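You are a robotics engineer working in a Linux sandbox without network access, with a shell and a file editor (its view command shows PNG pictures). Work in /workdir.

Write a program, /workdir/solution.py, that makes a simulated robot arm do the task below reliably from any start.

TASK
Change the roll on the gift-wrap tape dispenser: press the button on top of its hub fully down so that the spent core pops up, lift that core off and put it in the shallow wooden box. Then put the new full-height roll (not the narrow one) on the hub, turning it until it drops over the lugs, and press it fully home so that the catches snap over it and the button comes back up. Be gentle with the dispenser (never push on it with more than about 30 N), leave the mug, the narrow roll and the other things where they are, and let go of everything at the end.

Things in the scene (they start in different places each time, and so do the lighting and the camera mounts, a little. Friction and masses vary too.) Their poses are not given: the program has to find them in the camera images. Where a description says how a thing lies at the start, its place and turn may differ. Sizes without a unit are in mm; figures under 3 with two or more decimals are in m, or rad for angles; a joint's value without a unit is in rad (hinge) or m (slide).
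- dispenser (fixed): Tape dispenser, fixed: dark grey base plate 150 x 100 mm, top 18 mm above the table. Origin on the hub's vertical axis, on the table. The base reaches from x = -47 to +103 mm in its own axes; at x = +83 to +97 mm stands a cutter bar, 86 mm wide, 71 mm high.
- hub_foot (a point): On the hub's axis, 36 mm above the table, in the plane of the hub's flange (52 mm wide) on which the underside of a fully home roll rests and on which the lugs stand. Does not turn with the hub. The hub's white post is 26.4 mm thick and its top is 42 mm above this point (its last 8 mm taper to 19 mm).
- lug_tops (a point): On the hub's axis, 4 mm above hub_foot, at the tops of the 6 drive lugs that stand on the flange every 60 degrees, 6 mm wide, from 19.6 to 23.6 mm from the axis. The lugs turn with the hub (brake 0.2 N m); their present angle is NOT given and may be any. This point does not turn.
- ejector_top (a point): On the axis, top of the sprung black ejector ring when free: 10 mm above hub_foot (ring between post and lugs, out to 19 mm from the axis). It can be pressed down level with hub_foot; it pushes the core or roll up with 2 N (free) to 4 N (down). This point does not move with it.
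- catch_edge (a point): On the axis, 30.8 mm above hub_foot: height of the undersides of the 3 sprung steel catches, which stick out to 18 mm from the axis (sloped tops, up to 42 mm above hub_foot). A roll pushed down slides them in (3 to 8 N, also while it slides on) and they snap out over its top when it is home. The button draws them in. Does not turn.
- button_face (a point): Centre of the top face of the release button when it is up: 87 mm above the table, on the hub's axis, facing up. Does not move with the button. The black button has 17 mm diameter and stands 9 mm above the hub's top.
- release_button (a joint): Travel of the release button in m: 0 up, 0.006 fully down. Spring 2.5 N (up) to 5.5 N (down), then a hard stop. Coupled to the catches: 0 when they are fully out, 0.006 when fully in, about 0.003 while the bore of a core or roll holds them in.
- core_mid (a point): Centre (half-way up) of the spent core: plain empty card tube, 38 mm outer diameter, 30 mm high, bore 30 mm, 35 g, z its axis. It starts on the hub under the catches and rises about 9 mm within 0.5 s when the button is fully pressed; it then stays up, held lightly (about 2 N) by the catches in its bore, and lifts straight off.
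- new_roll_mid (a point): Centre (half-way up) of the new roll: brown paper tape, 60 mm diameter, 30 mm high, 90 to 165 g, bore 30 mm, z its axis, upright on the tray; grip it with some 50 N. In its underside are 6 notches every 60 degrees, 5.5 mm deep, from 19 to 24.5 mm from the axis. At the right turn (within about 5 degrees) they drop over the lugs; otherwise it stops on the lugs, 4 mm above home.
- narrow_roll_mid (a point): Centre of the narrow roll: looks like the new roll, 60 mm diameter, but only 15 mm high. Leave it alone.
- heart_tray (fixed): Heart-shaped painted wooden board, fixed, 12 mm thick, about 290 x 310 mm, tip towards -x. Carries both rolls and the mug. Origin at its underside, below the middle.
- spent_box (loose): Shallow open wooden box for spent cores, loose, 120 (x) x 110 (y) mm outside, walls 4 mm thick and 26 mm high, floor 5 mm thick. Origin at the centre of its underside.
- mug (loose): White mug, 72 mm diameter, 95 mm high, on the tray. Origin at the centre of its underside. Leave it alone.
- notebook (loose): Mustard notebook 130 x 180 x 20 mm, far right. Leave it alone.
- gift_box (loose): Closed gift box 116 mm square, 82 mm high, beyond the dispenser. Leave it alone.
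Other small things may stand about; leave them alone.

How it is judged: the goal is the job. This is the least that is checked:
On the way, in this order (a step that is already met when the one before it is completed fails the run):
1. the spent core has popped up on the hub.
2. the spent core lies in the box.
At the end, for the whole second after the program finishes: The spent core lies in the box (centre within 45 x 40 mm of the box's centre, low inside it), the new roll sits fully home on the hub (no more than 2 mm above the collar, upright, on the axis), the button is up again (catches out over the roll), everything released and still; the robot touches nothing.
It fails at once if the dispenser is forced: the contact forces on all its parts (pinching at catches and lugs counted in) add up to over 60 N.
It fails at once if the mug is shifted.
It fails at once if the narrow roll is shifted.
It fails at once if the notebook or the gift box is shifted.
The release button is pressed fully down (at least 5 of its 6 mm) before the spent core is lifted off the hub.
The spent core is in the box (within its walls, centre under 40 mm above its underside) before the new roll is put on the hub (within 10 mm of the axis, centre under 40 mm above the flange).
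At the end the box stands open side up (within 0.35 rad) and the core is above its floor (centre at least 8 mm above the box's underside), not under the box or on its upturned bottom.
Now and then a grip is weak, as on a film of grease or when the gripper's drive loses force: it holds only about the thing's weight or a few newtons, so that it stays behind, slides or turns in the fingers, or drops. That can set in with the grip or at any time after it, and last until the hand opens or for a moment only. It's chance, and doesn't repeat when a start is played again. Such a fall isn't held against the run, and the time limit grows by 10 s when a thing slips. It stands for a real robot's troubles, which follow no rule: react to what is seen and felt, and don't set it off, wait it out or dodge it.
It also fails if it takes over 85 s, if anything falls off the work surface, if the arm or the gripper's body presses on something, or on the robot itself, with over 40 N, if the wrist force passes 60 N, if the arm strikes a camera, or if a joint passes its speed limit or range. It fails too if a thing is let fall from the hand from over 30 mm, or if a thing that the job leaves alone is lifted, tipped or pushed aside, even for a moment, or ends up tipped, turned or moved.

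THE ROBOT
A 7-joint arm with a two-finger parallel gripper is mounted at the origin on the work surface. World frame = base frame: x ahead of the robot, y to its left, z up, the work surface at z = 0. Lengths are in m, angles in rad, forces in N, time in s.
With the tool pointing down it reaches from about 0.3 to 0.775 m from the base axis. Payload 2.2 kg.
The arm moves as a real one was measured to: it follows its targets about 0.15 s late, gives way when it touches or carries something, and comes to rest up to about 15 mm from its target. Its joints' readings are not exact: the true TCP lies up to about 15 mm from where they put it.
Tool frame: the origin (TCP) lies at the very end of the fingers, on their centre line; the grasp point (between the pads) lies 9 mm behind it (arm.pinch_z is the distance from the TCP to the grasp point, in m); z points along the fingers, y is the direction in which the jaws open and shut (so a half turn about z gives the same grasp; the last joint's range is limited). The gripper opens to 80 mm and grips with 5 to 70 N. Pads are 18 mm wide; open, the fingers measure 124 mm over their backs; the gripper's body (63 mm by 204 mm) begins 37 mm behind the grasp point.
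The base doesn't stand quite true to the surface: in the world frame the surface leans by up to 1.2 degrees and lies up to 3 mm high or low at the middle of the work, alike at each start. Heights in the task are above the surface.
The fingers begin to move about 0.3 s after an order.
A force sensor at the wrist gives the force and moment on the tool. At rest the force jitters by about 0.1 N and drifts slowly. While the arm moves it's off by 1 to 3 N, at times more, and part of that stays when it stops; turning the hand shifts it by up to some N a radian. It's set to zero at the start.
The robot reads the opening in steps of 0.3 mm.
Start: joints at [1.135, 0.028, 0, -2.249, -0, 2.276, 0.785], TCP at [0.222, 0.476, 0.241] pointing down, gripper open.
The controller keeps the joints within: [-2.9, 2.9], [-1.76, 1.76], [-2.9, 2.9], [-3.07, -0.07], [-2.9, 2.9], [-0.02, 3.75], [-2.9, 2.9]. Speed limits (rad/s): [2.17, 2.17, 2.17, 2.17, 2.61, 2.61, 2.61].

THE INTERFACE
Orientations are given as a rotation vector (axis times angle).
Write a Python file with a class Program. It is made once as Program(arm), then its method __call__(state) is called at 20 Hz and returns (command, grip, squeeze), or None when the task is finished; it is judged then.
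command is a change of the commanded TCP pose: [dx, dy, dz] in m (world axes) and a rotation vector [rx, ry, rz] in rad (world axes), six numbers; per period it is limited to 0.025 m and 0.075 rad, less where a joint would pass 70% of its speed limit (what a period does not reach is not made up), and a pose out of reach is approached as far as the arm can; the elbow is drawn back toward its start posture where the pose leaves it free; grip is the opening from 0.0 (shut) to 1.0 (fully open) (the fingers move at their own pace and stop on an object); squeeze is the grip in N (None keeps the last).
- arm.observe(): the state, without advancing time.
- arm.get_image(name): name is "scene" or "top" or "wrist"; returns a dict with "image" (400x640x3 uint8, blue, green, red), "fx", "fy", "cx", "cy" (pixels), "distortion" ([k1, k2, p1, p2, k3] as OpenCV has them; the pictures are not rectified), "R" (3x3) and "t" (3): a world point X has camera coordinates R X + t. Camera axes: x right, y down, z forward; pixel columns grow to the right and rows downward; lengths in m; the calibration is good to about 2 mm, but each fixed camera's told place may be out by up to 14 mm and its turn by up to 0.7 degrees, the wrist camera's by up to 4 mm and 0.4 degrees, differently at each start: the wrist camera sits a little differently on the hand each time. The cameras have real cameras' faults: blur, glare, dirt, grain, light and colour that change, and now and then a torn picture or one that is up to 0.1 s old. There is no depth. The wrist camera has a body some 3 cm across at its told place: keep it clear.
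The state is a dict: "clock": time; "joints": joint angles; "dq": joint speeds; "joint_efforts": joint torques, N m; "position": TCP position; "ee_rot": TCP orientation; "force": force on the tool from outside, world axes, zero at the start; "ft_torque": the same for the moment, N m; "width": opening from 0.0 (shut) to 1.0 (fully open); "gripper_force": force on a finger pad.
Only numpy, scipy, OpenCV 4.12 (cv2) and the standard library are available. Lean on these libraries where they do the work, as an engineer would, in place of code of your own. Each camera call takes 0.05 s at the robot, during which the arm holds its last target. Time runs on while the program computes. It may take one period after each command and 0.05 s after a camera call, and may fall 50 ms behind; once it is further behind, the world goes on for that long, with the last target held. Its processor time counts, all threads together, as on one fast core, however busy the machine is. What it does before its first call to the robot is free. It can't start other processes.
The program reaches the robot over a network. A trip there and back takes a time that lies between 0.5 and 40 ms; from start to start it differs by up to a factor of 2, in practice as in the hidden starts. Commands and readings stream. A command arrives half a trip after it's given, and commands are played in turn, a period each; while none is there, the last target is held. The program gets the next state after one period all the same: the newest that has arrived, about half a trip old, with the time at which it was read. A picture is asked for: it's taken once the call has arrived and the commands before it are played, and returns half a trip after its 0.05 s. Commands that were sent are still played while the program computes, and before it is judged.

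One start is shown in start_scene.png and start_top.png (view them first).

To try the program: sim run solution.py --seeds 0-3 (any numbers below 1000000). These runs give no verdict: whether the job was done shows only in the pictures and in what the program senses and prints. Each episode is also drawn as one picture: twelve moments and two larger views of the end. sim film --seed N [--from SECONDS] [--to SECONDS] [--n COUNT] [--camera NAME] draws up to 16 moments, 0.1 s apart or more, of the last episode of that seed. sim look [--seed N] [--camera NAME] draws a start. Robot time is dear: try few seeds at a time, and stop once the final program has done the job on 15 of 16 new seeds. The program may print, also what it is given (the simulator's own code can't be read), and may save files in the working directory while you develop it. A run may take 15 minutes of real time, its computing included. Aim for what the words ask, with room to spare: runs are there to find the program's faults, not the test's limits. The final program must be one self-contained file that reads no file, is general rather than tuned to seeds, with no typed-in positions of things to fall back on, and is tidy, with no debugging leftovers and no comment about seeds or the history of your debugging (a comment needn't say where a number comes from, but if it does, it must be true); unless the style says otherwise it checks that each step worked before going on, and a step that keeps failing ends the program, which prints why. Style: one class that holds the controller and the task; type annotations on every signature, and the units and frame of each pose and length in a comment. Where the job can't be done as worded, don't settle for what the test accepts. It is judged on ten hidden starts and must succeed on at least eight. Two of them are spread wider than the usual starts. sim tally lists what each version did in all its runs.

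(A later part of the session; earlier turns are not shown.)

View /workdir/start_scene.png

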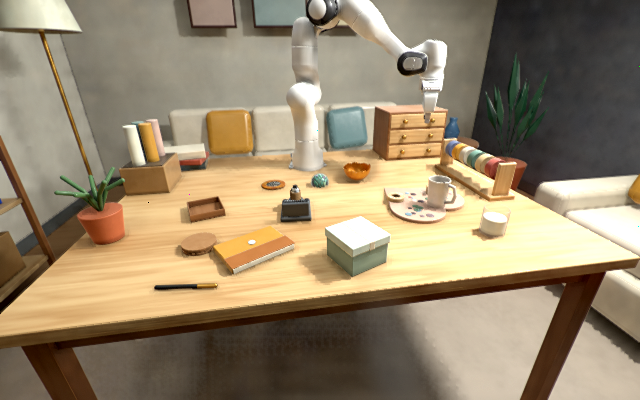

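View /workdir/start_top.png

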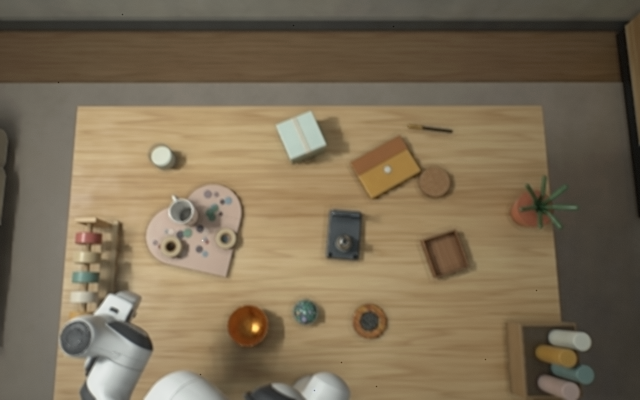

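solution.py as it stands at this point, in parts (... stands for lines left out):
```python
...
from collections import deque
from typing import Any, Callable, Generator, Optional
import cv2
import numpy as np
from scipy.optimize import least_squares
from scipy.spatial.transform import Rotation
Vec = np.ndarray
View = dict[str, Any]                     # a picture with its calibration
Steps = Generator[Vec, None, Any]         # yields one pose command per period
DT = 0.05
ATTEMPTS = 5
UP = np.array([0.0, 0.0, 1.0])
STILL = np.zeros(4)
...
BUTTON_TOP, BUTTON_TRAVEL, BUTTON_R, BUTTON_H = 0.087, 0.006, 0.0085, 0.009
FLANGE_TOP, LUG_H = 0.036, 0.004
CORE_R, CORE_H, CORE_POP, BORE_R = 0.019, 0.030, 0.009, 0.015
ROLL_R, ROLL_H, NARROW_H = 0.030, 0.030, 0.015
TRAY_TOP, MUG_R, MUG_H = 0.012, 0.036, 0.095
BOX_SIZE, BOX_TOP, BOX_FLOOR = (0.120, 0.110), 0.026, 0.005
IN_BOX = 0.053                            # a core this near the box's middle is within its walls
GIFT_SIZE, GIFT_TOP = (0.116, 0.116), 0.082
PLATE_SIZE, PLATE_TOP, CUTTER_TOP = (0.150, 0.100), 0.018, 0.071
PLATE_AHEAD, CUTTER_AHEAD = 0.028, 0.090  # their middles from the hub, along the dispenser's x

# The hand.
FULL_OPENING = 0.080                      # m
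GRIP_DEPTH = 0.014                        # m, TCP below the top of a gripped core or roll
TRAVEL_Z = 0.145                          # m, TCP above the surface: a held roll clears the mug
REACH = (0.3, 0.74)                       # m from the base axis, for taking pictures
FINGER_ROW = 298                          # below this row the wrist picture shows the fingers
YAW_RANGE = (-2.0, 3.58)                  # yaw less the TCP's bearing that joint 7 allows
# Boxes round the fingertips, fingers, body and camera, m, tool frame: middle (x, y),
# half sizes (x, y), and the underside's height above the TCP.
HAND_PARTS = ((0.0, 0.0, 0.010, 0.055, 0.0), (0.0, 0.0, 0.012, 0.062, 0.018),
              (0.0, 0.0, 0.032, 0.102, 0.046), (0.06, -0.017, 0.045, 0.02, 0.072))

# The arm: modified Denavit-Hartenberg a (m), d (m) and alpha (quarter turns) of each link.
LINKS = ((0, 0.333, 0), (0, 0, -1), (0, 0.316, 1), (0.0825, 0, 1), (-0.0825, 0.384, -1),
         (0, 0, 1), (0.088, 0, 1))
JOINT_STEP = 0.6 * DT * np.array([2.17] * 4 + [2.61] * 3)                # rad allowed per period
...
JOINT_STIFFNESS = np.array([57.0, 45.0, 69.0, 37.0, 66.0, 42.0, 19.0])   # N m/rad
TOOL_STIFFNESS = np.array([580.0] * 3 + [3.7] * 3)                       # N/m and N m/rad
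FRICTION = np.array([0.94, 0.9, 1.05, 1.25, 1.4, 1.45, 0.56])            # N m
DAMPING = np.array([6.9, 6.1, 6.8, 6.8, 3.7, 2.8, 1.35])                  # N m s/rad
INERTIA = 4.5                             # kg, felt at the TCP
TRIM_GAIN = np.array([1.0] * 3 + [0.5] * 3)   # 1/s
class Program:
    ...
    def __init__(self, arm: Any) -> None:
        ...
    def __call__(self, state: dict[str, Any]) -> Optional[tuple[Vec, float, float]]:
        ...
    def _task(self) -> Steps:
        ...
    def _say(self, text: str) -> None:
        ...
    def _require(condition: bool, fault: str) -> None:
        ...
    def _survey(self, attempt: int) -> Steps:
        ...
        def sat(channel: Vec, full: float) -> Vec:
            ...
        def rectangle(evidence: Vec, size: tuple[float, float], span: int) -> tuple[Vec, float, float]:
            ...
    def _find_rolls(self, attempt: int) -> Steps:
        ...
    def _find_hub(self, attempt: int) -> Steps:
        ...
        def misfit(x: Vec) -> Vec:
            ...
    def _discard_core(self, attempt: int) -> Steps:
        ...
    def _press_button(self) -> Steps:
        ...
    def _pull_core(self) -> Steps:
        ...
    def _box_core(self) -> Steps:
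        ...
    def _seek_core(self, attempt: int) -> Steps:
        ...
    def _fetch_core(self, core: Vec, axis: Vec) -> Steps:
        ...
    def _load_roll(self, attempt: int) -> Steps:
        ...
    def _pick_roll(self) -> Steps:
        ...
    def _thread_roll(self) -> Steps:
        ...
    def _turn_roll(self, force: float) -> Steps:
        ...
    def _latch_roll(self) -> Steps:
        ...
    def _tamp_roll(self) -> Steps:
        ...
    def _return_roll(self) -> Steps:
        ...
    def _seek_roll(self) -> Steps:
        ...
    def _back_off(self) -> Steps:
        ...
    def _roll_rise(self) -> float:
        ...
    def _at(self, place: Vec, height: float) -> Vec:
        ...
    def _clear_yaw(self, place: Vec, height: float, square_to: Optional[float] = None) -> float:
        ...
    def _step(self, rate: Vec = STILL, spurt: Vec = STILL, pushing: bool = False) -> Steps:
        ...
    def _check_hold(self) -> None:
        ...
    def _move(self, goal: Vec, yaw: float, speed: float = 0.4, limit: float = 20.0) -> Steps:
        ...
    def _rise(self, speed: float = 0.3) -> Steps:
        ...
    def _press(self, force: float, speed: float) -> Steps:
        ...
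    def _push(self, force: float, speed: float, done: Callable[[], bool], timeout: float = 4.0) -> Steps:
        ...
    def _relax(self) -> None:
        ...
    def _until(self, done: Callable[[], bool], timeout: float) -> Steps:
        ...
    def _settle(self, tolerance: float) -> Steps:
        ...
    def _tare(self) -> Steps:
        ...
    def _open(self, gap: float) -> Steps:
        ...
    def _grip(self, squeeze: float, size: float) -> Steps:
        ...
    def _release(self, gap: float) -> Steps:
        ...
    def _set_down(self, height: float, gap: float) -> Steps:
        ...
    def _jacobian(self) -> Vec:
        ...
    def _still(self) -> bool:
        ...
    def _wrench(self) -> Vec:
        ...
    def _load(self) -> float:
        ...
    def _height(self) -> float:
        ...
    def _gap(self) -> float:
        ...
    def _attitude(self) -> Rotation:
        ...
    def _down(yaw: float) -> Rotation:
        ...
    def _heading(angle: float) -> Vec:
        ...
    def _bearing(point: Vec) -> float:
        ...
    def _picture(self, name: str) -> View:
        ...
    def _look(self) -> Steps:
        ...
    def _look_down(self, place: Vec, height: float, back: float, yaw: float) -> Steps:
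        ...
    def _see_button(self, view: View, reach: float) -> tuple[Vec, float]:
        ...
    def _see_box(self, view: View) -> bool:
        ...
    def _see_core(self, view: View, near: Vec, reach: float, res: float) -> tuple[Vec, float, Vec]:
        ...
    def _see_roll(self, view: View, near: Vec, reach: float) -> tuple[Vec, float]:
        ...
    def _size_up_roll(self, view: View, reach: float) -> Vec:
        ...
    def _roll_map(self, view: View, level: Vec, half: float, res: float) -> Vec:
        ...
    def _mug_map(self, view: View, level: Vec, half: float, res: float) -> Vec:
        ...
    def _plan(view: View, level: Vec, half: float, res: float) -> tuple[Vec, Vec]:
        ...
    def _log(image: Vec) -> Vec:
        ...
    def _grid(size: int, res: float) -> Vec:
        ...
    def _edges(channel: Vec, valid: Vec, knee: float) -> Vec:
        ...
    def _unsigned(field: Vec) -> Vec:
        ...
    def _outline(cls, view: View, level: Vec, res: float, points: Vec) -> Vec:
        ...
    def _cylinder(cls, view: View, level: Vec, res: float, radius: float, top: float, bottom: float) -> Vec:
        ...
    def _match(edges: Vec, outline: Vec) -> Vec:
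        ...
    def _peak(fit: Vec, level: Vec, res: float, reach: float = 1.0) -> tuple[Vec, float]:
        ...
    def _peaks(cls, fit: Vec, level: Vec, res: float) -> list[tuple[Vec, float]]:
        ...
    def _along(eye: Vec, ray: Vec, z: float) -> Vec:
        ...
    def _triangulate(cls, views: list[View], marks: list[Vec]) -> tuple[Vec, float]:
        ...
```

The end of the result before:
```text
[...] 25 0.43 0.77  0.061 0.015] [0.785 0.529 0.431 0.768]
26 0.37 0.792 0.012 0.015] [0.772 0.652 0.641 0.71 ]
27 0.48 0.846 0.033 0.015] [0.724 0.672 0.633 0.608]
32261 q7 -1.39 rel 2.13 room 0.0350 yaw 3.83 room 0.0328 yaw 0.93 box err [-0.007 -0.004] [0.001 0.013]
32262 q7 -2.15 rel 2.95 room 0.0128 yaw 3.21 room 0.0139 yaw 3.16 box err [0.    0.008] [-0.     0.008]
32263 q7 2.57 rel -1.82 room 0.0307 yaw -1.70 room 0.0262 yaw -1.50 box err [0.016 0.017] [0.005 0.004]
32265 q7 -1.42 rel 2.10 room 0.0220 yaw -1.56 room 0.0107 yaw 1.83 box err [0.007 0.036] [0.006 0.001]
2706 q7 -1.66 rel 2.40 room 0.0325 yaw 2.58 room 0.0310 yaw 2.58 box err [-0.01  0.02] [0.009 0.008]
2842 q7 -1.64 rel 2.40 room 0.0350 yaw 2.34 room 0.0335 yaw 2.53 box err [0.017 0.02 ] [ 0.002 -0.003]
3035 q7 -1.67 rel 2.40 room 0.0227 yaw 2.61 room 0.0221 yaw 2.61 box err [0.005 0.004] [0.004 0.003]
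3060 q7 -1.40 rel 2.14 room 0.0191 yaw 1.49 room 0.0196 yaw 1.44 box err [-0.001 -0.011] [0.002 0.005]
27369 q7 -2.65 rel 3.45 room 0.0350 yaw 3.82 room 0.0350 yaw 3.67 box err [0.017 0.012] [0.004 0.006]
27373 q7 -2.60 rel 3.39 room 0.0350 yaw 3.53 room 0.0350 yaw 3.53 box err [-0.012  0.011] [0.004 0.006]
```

```bash
cd /workdir; sed -i 's/(-2.0, 3.58) /(-2.0, 3.55) /' solution.py; cp solution.py solution_dbg.py; sed -i '/#DBG/d' solution.py; sed -n 1,720p solution.py; awk 'length>110' solution.py
```

```text
"""Change the roll on the tape dispenser.

Lengths are in m, angles in rad, forces in N and times in s. Positions are in the world
(base) frame as the joint readings give it, unless a comment says otherwise. The tool always
points down; its yaw is the world heading of its x axis, the side that carries the camera.

The top camera places things roughly and the wrist camera finely, by matching outlines in
plan views. Heights are taken by touch. A step that fails raises RuntimeError and is tried again.
"""
from collections import deque
from typing import Any, Callable, Generator, Optional

import cv2
import numpy as np
from scipy.optimize import least_squares
from scipy.spatial.transform import Rotation

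Vec = np.ndarray
View = dict[str, Any]                     # a picture with its calibration
Steps = Generator[Vec, None, Any]         # yields one pose command per period

DT = 0.05
ATTEMPTS = 5
UP = np.array([0.0, 0.0, 1.0])
STILL = np.zeros(4)

# Sizes, and heights above the work surface (..._TOP, ..._FLOOR), m.
BUTTON_TOP, BUTTON_TRAVEL, BUTTON_R, BUTTON_H = 0.087, 0.006, 0.0085, 0.009
FLANGE_TOP, LUG_H = 0.036, 0.004
CORE_R, CORE_H, CORE_POP, BORE_R = 0.019, 0.030, 0.009, 0.015
ROLL_R, ROLL_H, NARROW_H = 0.030, 0.030, 0.015
TRAY_TOP, MUG_R, MUG_H = 0.012, 0.036, 0.095
BOX_SIZE, BOX_TOP, BOX_FLOOR = (0.120, 0.110), 0.026, 0.005
IN_BOX = 0.053                            # a core this near the box's middle is within its walls
GIFT_SIZE, GIFT_TOP = (0.116, 0.116), 0.082
PLATE_SIZE, PLATE_TOP, CUTTER_TOP = (0.150, 0.100), 0.018, 0.071
PLATE_AHEAD, CUTTER_AHEAD = 0.028, 0.090  # their middles from the hub, along the dispenser's x

# The hand.
FULL_OPENING = 0.080                      # m
GRIP_DEPTH = 0.014                        # m, TCP below the top of a gripped core or roll
TRAVEL_Z = 0.145                          # m, TCP above the surface: a held roll clears the mug
REACH = (0.3, 0.74)                       # m from the base axis, for taking pictures
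FINGER_ROW = 298                          # below this row the wrist picture shows the fingers
YAW_RANGE = (-2.0, 3.55)                  # yaw less the TCP's bearing that joint 7 allows
# Boxes round the fingertips, fingers, body and camera, m, tool frame: middle (x, y),
# half sizes (x, y), and the underside's height above the TCP.
HAND_PARTS = ((0.0, 0.0, 0.010, 0.055, 0.0), (0.0, 0.0, 0.012, 0.062, 0.018),
              (0.0, 0.0, 0.032, 0.102, 0.046), (0.06, -0.017, 0.045, 0.02, 0.072))

# The arm: modified Denavit-Hartenberg a (m), d (m) and alpha (quarter turns) of each link.
LINKS = ((0, 0.333, 0), (0, 0, -1), (0, 0.316, 1), (0.0825, 0, 1), (-0.0825, 0.384, -1),
         (0, 0, 1), (0.088, 0, 1))
JOINT_STEP = 0.6 * DT * np.array([2.17] * 4 + [2.61] * 3)                # rad allowed per period
# Its stiffness and friction, fitted to logged moves.
JOINT_STIFFNESS = np.array([57.0, 45.0, 69.0, 37.0, 66.0, 42.0, 19.0])   # N m/rad
TOOL_STIFFNESS = np.array([580.0] * 3 + [3.7] * 3)                       # N/m and N m/rad
FRICTION = np.array([0.94, 0.9, 1.05, 1.25, 1.4, 1.45, 0.56])            # N m
DAMPING = np.array([6.9, 6.1, 6.8, 6.8, 3.7, 2.8, 1.35])                  # N m s/rad
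INERTIA = 4.5                             # kg, felt at the TCP
TRIM_GAIN = np.array([1.0] * 3 + [0.5] * 3)   # 1/s


class Program:
    """The task, its perception and the arm's controller, stepped at 20 Hz."""

    def __init__(self, arm: Any) -> None:
        cv2.setNumThreads(1)
        self.arm = arm
        self.state: dict[str, Any] = {}
        self.steps = self._task()

        self.goal = np.zeros(3)           # wanted TCP position, m, world
        self.yaw = 0.0                    # wanted tool yaw, rad, world
        self.trail: deque[Vec] = deque(maxlen=5)   # goals [x, y, z, yaw] over the arm's lag
        self.trim = np.zeros(6)           # integrated pose error, m and rad, world
        self.sliding = np.zeros(7)        # the way each joint is meant to turn, -1 to 1
        self.sent = (np.zeros(3), Rotation.identity())   # commanded TCP pose, m, world
        self.opening = FULL_OPENING       # wanted finger gap, m
        self.entry_gap = FULL_OPENING     # finger gap before the last grip, m
        self.squeeze = 30.0               # N
        self.held: Optional[float] = None  # finger gap on the thing in the hand, m
        self.last_held = np.zeros(3)      # TCP position when that gap was last read, m, world
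        self.zero = np.zeros(6)           # force (N) and moment (N m) read out of contact, world

        self.mount = np.zeros(3)          # correction of the wrist camera's place, m, tool frame
        self.floor = 0.0                  # z of the work surface at the hub, m, world
        self.hub = np.zeros(3)            # centre of the raised button's face, m, world
        self.rough_hub = np.zeros(3)      # the same as the top camera put it, m, world
        self.cutter = np.zeros(3)         # from the hub to the cutter bar, m, world axes
        self.box = np.zeros(3)            # middle of the box's rim, m, world
        self.other_box = np.zeros(3)      # the top camera's second guess at it, m, world
        self.tray = np.zeros(3)           # middle of the tray's top, m, world
        self.roll = np.zeros(3)           # centre of the new roll's top where it stands, m, world
        self.roll_out = 0.0               # the held roll's axis from the TCP, m, along tool x
        # Things to keep clear of: xy (m, world), radius (m), top (m above the surface).
        self.things: dict[str, tuple[Vec, float, float]] = {}
        self.popped = False               # the button has let the core up
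        self.not_core: list[Vec] = []     # places already checked for a fallen core, m, world
        self.core_boxed = False
        self.roll_on_hub = False
        self.lost: Optional[Vec] = None   # TCP position at which a thing left the hand, m, world

    def __call__(self, state: dict[str, Any]) -> Optional[tuple[Vec, float, float]]:
        self.state = state
        command = next(self.steps, None)
        if command is None:
            return None
        return command, self.opening / FULL_OPENING, self.squeeze

    # ---------------------------------------------------------------- the task

    def _task(self) -> Steps:
        self.goal = self.state["position"].copy()
        self.yaw = self._bearing(self._attitude().apply([1.0, 0.0, 0.0]))
        self.sent = (self.goal.copy(), self._attitude())
        stages = {"survey the table": self._survey, "find the rolls": self._find_rolls,
                  "find the hub": self._find_hub, "discard the core": self._discard_core,
                  "load the roll": self._load_roll}
        for name, stage in stages.items():
            for attempt in range(ATTEMPTS):
                try:
                    yield from stage(attempt)
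                    break
                except RuntimeError as fault:
                    self._say(f"{name}: {fault}")
                    yield from self._back_off()
            else:
                self._say(f"stopping: could not {name}")
                return
        self._say("done: the core is in the box and the new roll is latched")

    def _say(self, text: str) -> None:
        print(f"{self.state['clock']:5.1f} s  {text}")

    @staticmethod
    def _require(condition: bool, fault: str) -> None:
        if not condition:
            raise RuntimeError(fault)

    def _survey(self, attempt: int) -> Steps:
        """Place the dispenser, box, tray and gift box roughly, from the top camera."""
        yield from self._until(lambda: False, 0.3 * attempt)
        res = 0.005
        centre = np.array([0.55, 0.0, 0.015])     # m, world: the middle of the arm's reach
        view = self._picture("top")
        image, _ = self._plan(view, centre, 0.66, res)
        tint = self._log(image) - self._log(cv2.medianBlur(image, 81))   # against the table's colour
        dark, blue, red = -tint.mean(2), tint[..., 0] - tint[..., 2], tint[..., 2] - tint[..., 1]
        pink = blue + 2 * red
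        x, y = self._grid(image.shape[0], res) + centre[:2, None, None]
        reach = (x > 0.28) & (np.hypot(x, y) < 0.88) & (abs(y) < 0.58)

        def sat(channel: Vec, full: float) -> Vec:
            return np.clip(channel / full, 0, 1)

        def rectangle(evidence: Vec, size: tuple[float, float], span: int) -> tuple[Vec, float, float]:
            """The middle (m, world), fit and turn of the best rectangle, turned up to `span` degrees."""
            found = []
            u, v = self._grid(49, res)
            for turn in np.radians(np.arange(-span, span, 12)):
                c, s = np.cos(turn), np.sin(turn)
                out = np.maximum(abs(c * u + s * v) - size[0] / 2, abs(c * v - s * u) - size[1] / 2)
                inside, rim = out < 0, (out > 0) & (out < 0.02)
                fit = cv2.filter2D(evidence, -1, inside / inside.sum() - rim / rim.sum())
                found.append((*self._peak(fit * reach, centre, res), turn))
            return max(found, key=lambda f: f[1])

        plate, plate_fit, turn = rectangle(np.sqrt(sat(dark, 0.6) * sat(blue, 0.4)), PLATE_SIZE, 90)
        wooden = np.sqrt(sat(dark, 0.5) * sat(red, 0.12)) * (1 - sat(-pink, 0.1))
        box, box_fit, _ = rectangle(wooden, BOX_SIZE, 45)
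        self.other_box, other_fit, _ = rectangle(wooden * (np.hypot(x - box[0], y - box[1]) > 0.1), BOX_SIZE, 45)
        minty = np.sqrt(sat(blue, 0.25) * sat(-red, 0.08)) * (1 - sat(dark, 0.2))
        gift, gift_fit, gift_turn = rectangle(minty, GIFT_SIZE, 45)
        disc = cv2.getStructuringElement(cv2.MORPH_ELLIPSE, (55, 55))
        painted = np.sqrt(sat(blue, 0.2) * sat(pink, 0.08)) * (1 - sat(dark - 0.3, 0.3))
        self.tray, tray_fit = self._peak(cv2.filter2D(painted, -1, disc / disc.sum()) * reach, centre, res)

        self._require(min(plate_fit, box_fit, tray_fit) > 0.15, "dispenser, box or tray not seen")

        self.hub = self.rough_hub = np.r_[(plate - PLATE_AHEAD * self._heading(turn))[:2], BUTTON_TOP]
        self.cutter = CUTTER_AHEAD * self._heading(turn)
        self.box = np.r_[box[:2], BOX_TOP]
        self.things["box"] = (box[:2], 0.075, BOX_TOP)
        if gift_fit > 0.3:
            lid = self._along(view["eye"], gift - view["eye"], GIFT_TOP)
            self.things["gift box"] = (lid[:2], 0.065, GIFT_TOP)
            for k in range(4):
                corner = lid + 0.058 * self._heading(gift_turn + (k + 0.5) * np.pi / 2)
                self.things[f"gift box corner {k}"] = (corner[:2], 0.028, GIFT_TOP)

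    def _find_rolls(self, attempt: int) -> Steps:
        """Triangulate both rolls from two wrist views, the taller being the new one; find the mug."""
        bearing = self._bearing(self.tray)
        out = min(np.hypot(*self.tray[:2]) - (0.04, 0.09, 0.0)[attempt % 3], 0.70)
        views = []
        for side in np.array([0.06, -0.06]) * (-1) ** attempt:
            spot = out * self._heading(bearing) + side * self._heading(bearing + np.pi / 2)
            yield from self._move(spot + 0.23 * UP, bearing)
            views.append((yield from self._look()))

        level, res = np.r_[self.tray[:2], TRAY_TOP + ROLL_H], 0.0014
        seen = [self._peaks(self._roll_map(view, level, 0.2, res), level, res) for view in views]
        tops = []
        for first, _ in seen[0]:
            second, _ = min(seen[1], key=lambda peak: np.linalg.norm(peak[0] - first))
            marks, fits = zip(*(self._see_roll(v, p, 0.004) for v, p in zip(views, (first, second))))
            top, miss = self._triangulate(views, marks)
            self._require(min(fits) > 0.25 and miss < 0.003, "the rolls are not both in plain view")
            tops.append(top)
        narrow, self.roll = sorted(tops, key=lambda top: top[2])
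        self._require(abs(self.roll[2] - narrow[2] - (ROLL_H - NARROW_H)) < 0.009,
                      "the rolls' heights cannot be told apart")

        level = np.r_[self.tray[:2], self.roll[2] - ROLL_H + MUG_H]
        rim, fit = self._peak(sum(self._mug_map(v, level, 0.18, res) for v in views), level, res, 0.14)
        self._require(fit > 0.25, "the mug is not seen")
        self.things["narrow roll"] = (narrow[:2], ROLL_R, TRAY_TOP + NARROW_H)
        self.things["mug"] = (rim[:2], MUG_R, TRAY_TOP + MUG_H)

    def _find_hub(self, attempt: int) -> Steps:
        """Sight the button three times, which also gives the camera's offset from the tool axis."""
        yaw = self._bearing(self.hub) + 0.4 * attempt
        views, marks = [], []
        for turn, back, height, reach in ((0.0, 0.06, 0.07, 0.065), (0.0, 0.0, 0.045, 0.02),
                                          (np.pi / 2, 0.0, 0.045, 0.025)):
            yield from self._move(self.hub - back * self._heading(yaw) + height * UP, yaw + turn)
            views.append((yield from self._look()))
            mark, fit = self._see_button(views[-1], reach)
            self._require(fit > 0.25, "the button is not seen")
            marks.append(mark)
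            self.hub = mark

        def misfit(x: Vec) -> Vec:
            """In mm, for x = the button's place (m, world) and the camera's offset (m, tool x and y)."""
            rays = [self._along(v["eye"] + v["tool"].apply([*x[3:], 0]), m - v["eye"], x[2]) - x[:3]
                    for v, m in zip(views, marks)]
            return 1000 * np.r_[np.ravel(rays), 0.1 * x[3:], 0.03 * (x[2] - BUTTON_TOP)]

        best = least_squares(misfit, np.r_[self.hub, 0, 0], x_scale=0.001)
        self._require(abs(best.fun).max() < 1.5, "the sightings of the button disagree")
        self.hub, self.mount[:2] = best.x[:3], best.x[3:]
        self.floor = self.hub[2] - BUTTON_TOP
        # What only the top camera has seen is off by about as much as the hub was.
        slip = (self.hub - self.rough_hub) * [1, 1, 0]
        self.box, self.other_box = self.box + slip, self.other_box + slip
        for name, (centre, radius, top) in self.things.items():
            if "box" in name:
                self.things[name] = (centre + slip[:2], radius, top)
        self.things["hub"] = (self.hub[:2], CORE_R, BUTTON_TOP)
        self.things["plate"] = ((self.hub + self.cutter / 3)[:2], 0.07, PLATE_TOP)
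        self.things["cutter"] = ((self.hub + self.cutter)[:2], 0.045, CUTTER_TOP)

    def _discard_core(self, attempt: int) -> Steps:
        """Get hold of the core, on the hub or where it fell, and lay it in the box."""
        if self.held is None and self.lost is not None:
            core, axis = yield from self._seek_core(attempt)
            if np.linalg.norm((core - self.box)[:2]) < IN_BOX:
                self.lost = None
                return
            yield from self._fetch_core(core, axis)
        elif self.held is None:
            if not self.popped:
                yield from self._press_button()
            yield from self._pull_core()
        yield from self._box_core()

    def _press_button(self) -> Steps:
        """Push the button to its stop with the shut fingertips; this also fixes all heights."""
< truncated lines 270-436 >
...")
        yield from self._release(FULL_OPENING)
        yield from self._rise()

    def _tamp_roll(self) -> Steps:
        """Press on the roll's top with the fingertips. True if it is home; else grip it afresh."""
        yield from self._open(0.046)
        yield from self._move(self.hub + 0.036 * UP, self.yaw)
        yield from self._settle(0.002)
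        yield from self._tare()
        home = self.floor + FLANGE_TOP + ROLL_H
        yield from self._push(18.0, 0.04, lambda: self._load() > 15.0 or self._height() < home - 0.006)
        yield from self._push(17.0, 0.01, lambda: self._height() < home - 0.006, 0.3)
        top = self._height()
        if top < home - 0.006:
            self.roll_on_hub, self.lost = False, self.last_held
            raise RuntimeError("the roll is not on the hub")
        self._relax()
        if top < home + 0.4 * LUG_H:
            yield from self._rise()
            return True
        yield from self._move(np.r_[self.hub[:2], top + 0.008], self.yaw, 0.1)
        yield from self._open(FULL_OPENING)
        yield from self._move(np.r_[self.hub[:2], top - GRIP_DEPTH], self.yaw, 0.1, 8.0)
        yield from self._grip(50.0, 2 * ROLL_R)
        yield from self._push(12.0, 0.03, lambda: self._load() > 8.0 or self._roll_rise() < -0.006, 2.0)
        return False

    def _return_roll(self) -> Steps:
        """Stand the roll where it was picked up, so that it can be gripped square again."""
        height = self.roll[2] - self.floor - GRIP_DEPTH
        yield from self._move(self._at(self.roll, TRAVEL_Z), self._clear_yaw(self.roll, height))
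        yield from self._set_down(height, FULL_OPENING)
        yield from self._rise()

    def _seek_roll(self) -> Steps:
        """Find the roll after a fall."""
        for spot in (self.lost, self.roll, self.hub):
            view = yield from self._look_down(spot, 0.23, -0.02, self.yaw)
            level, res = self._at(spot, TRAY_TOP / 2 + ROLL_H), 0.0014
            for top, fit in self._peaks(self._roll_map(view, level, 0.25, res), level, res):
                if fit > 0.4 and np.linalg.norm(top[:2] - self.things["narrow roll"][0]) > ROLL_R:
                    self.roll, self.lost = top, None
                    self.roll_on_hub = np.linalg.norm((top - self.hub)[:2]) < ROLL_R
                    return
        self.lost, self.roll_on_hub = None, True   # the hub is left to try, by touch
        raise RuntimeError("no upright roll in sight")

    def _back_off(self) -> Steps:
        """After a fault: unload the hand, let go unless it hangs on a thing, and rise to safety."""
        try:
            self._relax()
            if self.held is None or self.roll_on_hub:
                yield from self._release(self.opening or self.entry_gap)
            yield from self._rise(0.15)
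        except RuntimeError as fault:
            self._say(f"backing off: {fault}")

    def _roll_rise(self) -> float:
        """How far (m) the held roll is above home, going by the hand's height."""
        return self._height() - (self.floor + FLANGE_TOP + ROLL_H - GRIP_DEPTH)

    def _at(self, place: Vec, height: float) -> Vec:
        """The point (m, world) over `place` (m, world) that is `height` (m) above the surface."""
        return np.r_[place[:2], self.floor + height]

    def _clear_yaw(self, place: Vec, height: float, square_to: Optional[float] = None) -> float:
        """The nearest yaw that leaves the hand most room at `place` (m, world), `height` (m) up.

        With `square_to`, only yaws along or, second best, across that heading are considered.
        """
        low, high = self._bearing(place) + np.array(YAW_RANGE)
        yaws = np.arange(low, high, 0.05)
        if square_to is not None:
            yaws = np.arange(low + (square_to - low) % (np.pi / 2), high, np.pi / 2)
        room = np.full(len(yaws), 0.035)
        for centre, radius, top in self.things.values():
            x, y = centre - place[:2]
            if np.hypot(x, y) < 0.8 * radius:   # the hand is going into or onto this thing
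                continue
            u, v = x * np.cos(yaws) + y * np.sin(yaws), x * np.sin(yaws) - y * np.cos(yaws)
            for mid_u, mid_v, half_u, half_v, underside in HAND_PARTS:
                beside = np.hypot(np.maximum(abs(u - mid_u) - half_u, 0),
                                  np.maximum(abs(v - mid_v) - half_v, 0)) - radius
                room = np.minimum(room, np.maximum(beside, 2 * (height + underside - top)))
        if square_to is not None:
            room -= 0.008 * abs(np.sin(yaws - square_to))
        best = np.argmax(room - 0.002 * abs(yaws - self.yaw))
        return float(yaws[best])

    # ---------------------------------------------------------------- the controller

    def _step(self, rate: Vec = STILL, spurt: Vec = STILL, pushing: bool = False) -> Steps:
        """One period: command the goal, led against the joints' friction and trimmed against sag.

        `rate` and `spurt` are the intended speed and acceleration of [x, y, z, yaw] (m, rad, s; world).
        While `pushing`, the height is left to the force loop and nothing is trimmed in contact.
        """
        self._check_hold()
        self.trail.append(np.r_[self.goal, self.yaw])
        due, swept = self.trail[0], self.trail[-1] - self.trail[0]
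        error = np.r_[due[:3] - self.state["position"],
                      (self._down(due[3]) * self._attitude().inv()).as_rotvec()]
        error[2] *= not pushing
        if (np.linalg.norm(swept[:3]) > 0.025 or abs(swept[3]) > 0.05
                or (pushing and np.linalg.norm(self._wrench()[:3]) > 1.0)):
            error[:] = 0.0

        jacobian = self._jacobian()
        inverse = np.linalg.pinv(jacobian)
        speeds = inverse[:, [0, 1, 2, 5]] @ rate
        self.sliding = np.clip(self.sliding + DT * (speeds + 0.7 * inverse @ error) / 0.002, -1.0, 1.0)
        self.trim = np.clip(self.trim + DT * TRIM_GAIN * error, -0.08, 0.08)
        torques = 0.85 * FRICTION * self.sliding + DAMPING * speeds + INERTIA * jacobian[:3].T @ spurt[:3]
        stiffness = np.diag(JOINT_STIFFNESS) + jacobian.T @ np.diag(TOOL_STIFFNESS) @ jacobian
        offset = self.trim + jacobian @ np.linalg.solve(stiffness, torques)

        position, attitude = self.sent
        shift = self.goal + offset[:3] - position
        turn = (Rotation.from_rotvec(offset[3:]) * self._down(self.yaw) * attitude.inv()).as_rotvec()
        command = np.r_[shift, turn]
        command /= max(1.0, np.linalg.norm(shift) / 0.0245, np.linalg.norm(turn) / 0.074,
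                       np.max(np.abs(inverse @ command) / JOINT_STEP))
        self.sent = (position + command[:3], Rotation.from_rotvec(command[3:]) * attitude)
        yield command

    def _check_hold(self) -> None:
        """Notice the fingers closing on nothing. A thing lost over the hub is taken to be on it."""
        if self.held is None:
            return
        if abs(self._gap() - self.held) < 0.001:
            self.last_held = self.state["position"]
        elif self._gap() < self.held - 0.01:
            self.held = None
            if np.linalg.norm((self.last_held - self.hub)[:2]) > 0.008:
                self.lost = self.last_held
            else:
                self.roll_on_hub = self.core_boxed
            raise RuntimeError("it slipped out of the fingers")

    def _move(self, goal: Vec, yaw: float, speed: float = 0.4, limit: float = 20.0) -> Steps:
        """Go straight to `goal` (m, world) and `yaw` at up to `speed` (m/s), meeting under `limit` N."""
        start = np.r_[self.goal, self.yaw]
        way = np.r_[goal, yaw] - start
        length, swing = np.linalg.norm(way[:3]), self._bearing(goal) - self._bearing(start)
        turn = max(abs(way[3]), abs(way[3] - swing), 1.2 * abs(swing))
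        count = round(max(1.6 * length / speed, 1.2 * turn, 2.1 * length ** (1 / 3), 0.2) / DT)
        duration = count * DT
        for u in np.linspace(0, 1, count + 1)[1:]:
            now = start + way * u ** 3 * (10 - 15 * u + 6 * u * u)
            self.goal, self.yaw = now[:3], now[3]
            yield from self._step(way * 30 * (u - u * u) ** 2 / duration,
                                  way * 60 * (u - u * u) * (1 - 2 * u) / duration ** 2)
            self._require(self._load() < limit or way[2] > 0.005, "the hand met something")

    def _rise(self, speed: float = 0.3) -> Steps:
        """Go straight up to the travel height, if below it."""
        if self.goal[2] < self.floor + TRAVEL_Z:
            yield from self._move(self._at(self.goal, TRAVEL_Z), self.yaw, speed)

    def _press(self, force: float, speed: float) -> Steps:
        """One period of seeking a downward `force` (N) at up to `speed` (m/s), yielding sideways."""
        sink = np.clip(0.004 * (force - self._load()), -speed, speed)
        self.goal[2] -= DT * sink
        side = self._wrench()[:2]
        self.goal[:2] += DT * 0.002 * (side - np.clip(side, -0.7, 0.7))
        yield from self._step(np.array([0.0, 0.0, -sink * (sink * force > 0), 0.0]), pushing=True)

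    def _push(self, force: float, speed: float, done: Callable[[], bool], timeout: float = 4.0) -> Steps:
        """Seek a downward `force` (N, negative pulls up) until `done` or `timeout` (s)."""
        for _ in range(round(timeout / DT)):
            if done():
                return
            yield from self._press(force, speed)

    def _relax(self) -> None:
        """Stop pushing: make the hand's present position the goal."""
        self.goal = self.state["position"].copy()
        self.trail.clear()

    def _until(self, done: Callable[[], bool], timeout: float) -> Steps:
        """Hold the goal until `done` or `timeout` (s)."""
        for _ in range(round(timeout / DT)):
            if done():
                return
            yield from self._step()

    def _settle(self, tolerance: float) -> Steps:
        """Wait, though not for long, until the TCP rests within `tolerance` (m) of its goal."""
        yield from self._until(
            lambda: np.linalg.norm(self.goal - self.state["position"]) < tolerance and self._still(), 1.5)

    def _tare(self) -> Steps:
        readings = []
        for _ in range(3):
            yield from self._step()
            readings.append(np.r_[self.state["force"], self.state["ft_torque"]])
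        self.zero = np.mean(readings, axis=0)

    def _open(self, gap: float) -> Steps:
        """Bring the empty fingers to `gap` (m)."""
        self.opening = gap
        yield from self._until(lambda: abs(self._gap() - gap) < 0.004, 2.0)

    def _grip(self, squeeze: float, size: float) -> Steps:
        """Close on a thing `size` (m) wide with `squeeze` (N), letting the hand centre itself on it."""
        yield from self._settle(0.002)
        self._require(self._load() < 6.0, "the fingers stand on something")
        yield from self._tare()
        self.entry_gap, self.opening, self.squeeze = self.opening, 0.0, squeeze
        yield from self._push(0.0, 0.0, lambda: self._gap() < size + 0.003, 1.2)
        yield from self._push(0.0, 0.0, lambda: False, 0.3)
        self._require(abs(self._gap() - size) < 0.005, "the fingers missed")
        self._require(self.state["gripper_force"] > 0.5 * squeeze, "the grip is weak")
        self.held = self._gap()

    def _release(self, gap: float) -> Steps:
        """Unload the hand and open it to `gap` (m)."""
        self.held, self.opening = None, gap
        self._relax()
        yield from self._push(0.0, 0.02, lambda: self._gap() > gap - 0.004, 2.0)
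        self._relax()

    def _set_down(self, height: float, gap: float) -> Steps:
        """Lower the held thing until it stands, near TCP `height` (m above the surface); open to `gap`."""
        yield from self._move(self._at(self.goal, height + 0.02), self.yaw, 0.15, 8.0)
        yield from self._settle(0.004)
        yield from self._tare()
        lowest = self.floor + height - 0.022
        yield from self._push(10.0, 0.03, lambda: self._load() > 4.0 or self._height() < lowest)
        self._require(self._load() > 4.0, "found nothing to set it down on")
        yield from self._release(gap)

    def _jacobian(self) -> Vec:
        """The TCP's velocity and spin (m/s and rad/s, world) per unit speed of each joint."""
        frame, origin, columns = np.eye(3), np.zeros(3), []
        turns = Rotation.from_euler("XZ", np.c_[np.array(LINKS)[:, 2] * np.pi / 2, self.state["joints"]])
        for (a, d, _), turn in zip(LINKS, turns.as_matrix()):
            origin = origin + a * frame[:, 0]
            frame = frame @ turn
            origin = origin + d * frame[:, 2]
            columns.append(np.r_[np.cross(frame[:, 2], self.state["position"] - origin), frame[:, 2]])
        return np.transpose(columns)

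    def _still(self) -> bool:
        return np.abs(self.state["dq"]).max() < 0.04

    def _wrench(self) -> Vec:
        """Contact force (N) and moment (N m) on the tool, world axes."""
        return np.r_[self.state["force"], self.state["ft_torque"]] - self.zero

    def _load(self) -> float:
        """The force (N) with which the hand presses down."""
        return self._wrench()[2]

    def _height(self) -> float:
        """The TCP's z, m, world."""
        return self.state["position"][2]

    def _gap(self) -> float:
        """The gap between the pads, m."""
        return self.state["width"] * FULL_OPENING

    def _attitude(self) -> Rotation:
        """From the tool frame to the world."""
        return Rotation.from_rotvec(self.state["ee_rot"])

    @staticmethod
    def _down(yaw: float) -> Rotation:
        return Rotation.from_euler("xz", [np.pi, yaw])

    @staticmethod
    def _heading(angle: float) -> Vec:
        return np.array([np.cos(angle), np.sin(angle), 0.0])

    @staticmethod
    def _bearing(point: Vec) -> float:
        return float(np.arctan2(point[1], point[0]))

    # ---------------------------------------------------------------- perception

    def _picture(self, name: str) -> View:
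        """A picture, with the camera's corrected place `eye` (m, world) and the tool's attitude."""
        view = dict(self.arm.get_image(name))
        view["image"] = cv2.medianBlur(view["image"], 3)
        self.other_box, other_fit, _ = rectangle(wooden * (np.hypot(x - box[0], y - box[1]) > 0.1), BOX_SIZE, 45)
        yield from self._push(10.0, 0.035, lambda: self._load() > 4.0 or self._height() < self.floor + height + 0.004)
        self._require(self._load() < -8.5 and self._height() <= seat + 0.004, "the catches do not hold the roll")
        return sum(self._match(self._edges(channel, valid, knee), self._cylinder(view, level, res, radius, 0, 0))
        bright, white = self._edges(log[..., 0], valid, 0.02), self._edges(log[..., 0] - log[..., 2], valid, 0.01)
            lambda p: 1000 * np.ravel([cls._along(v["eye"], m - v["eye"], p[2]) - p for v, m in zip(views, marks)]),
```

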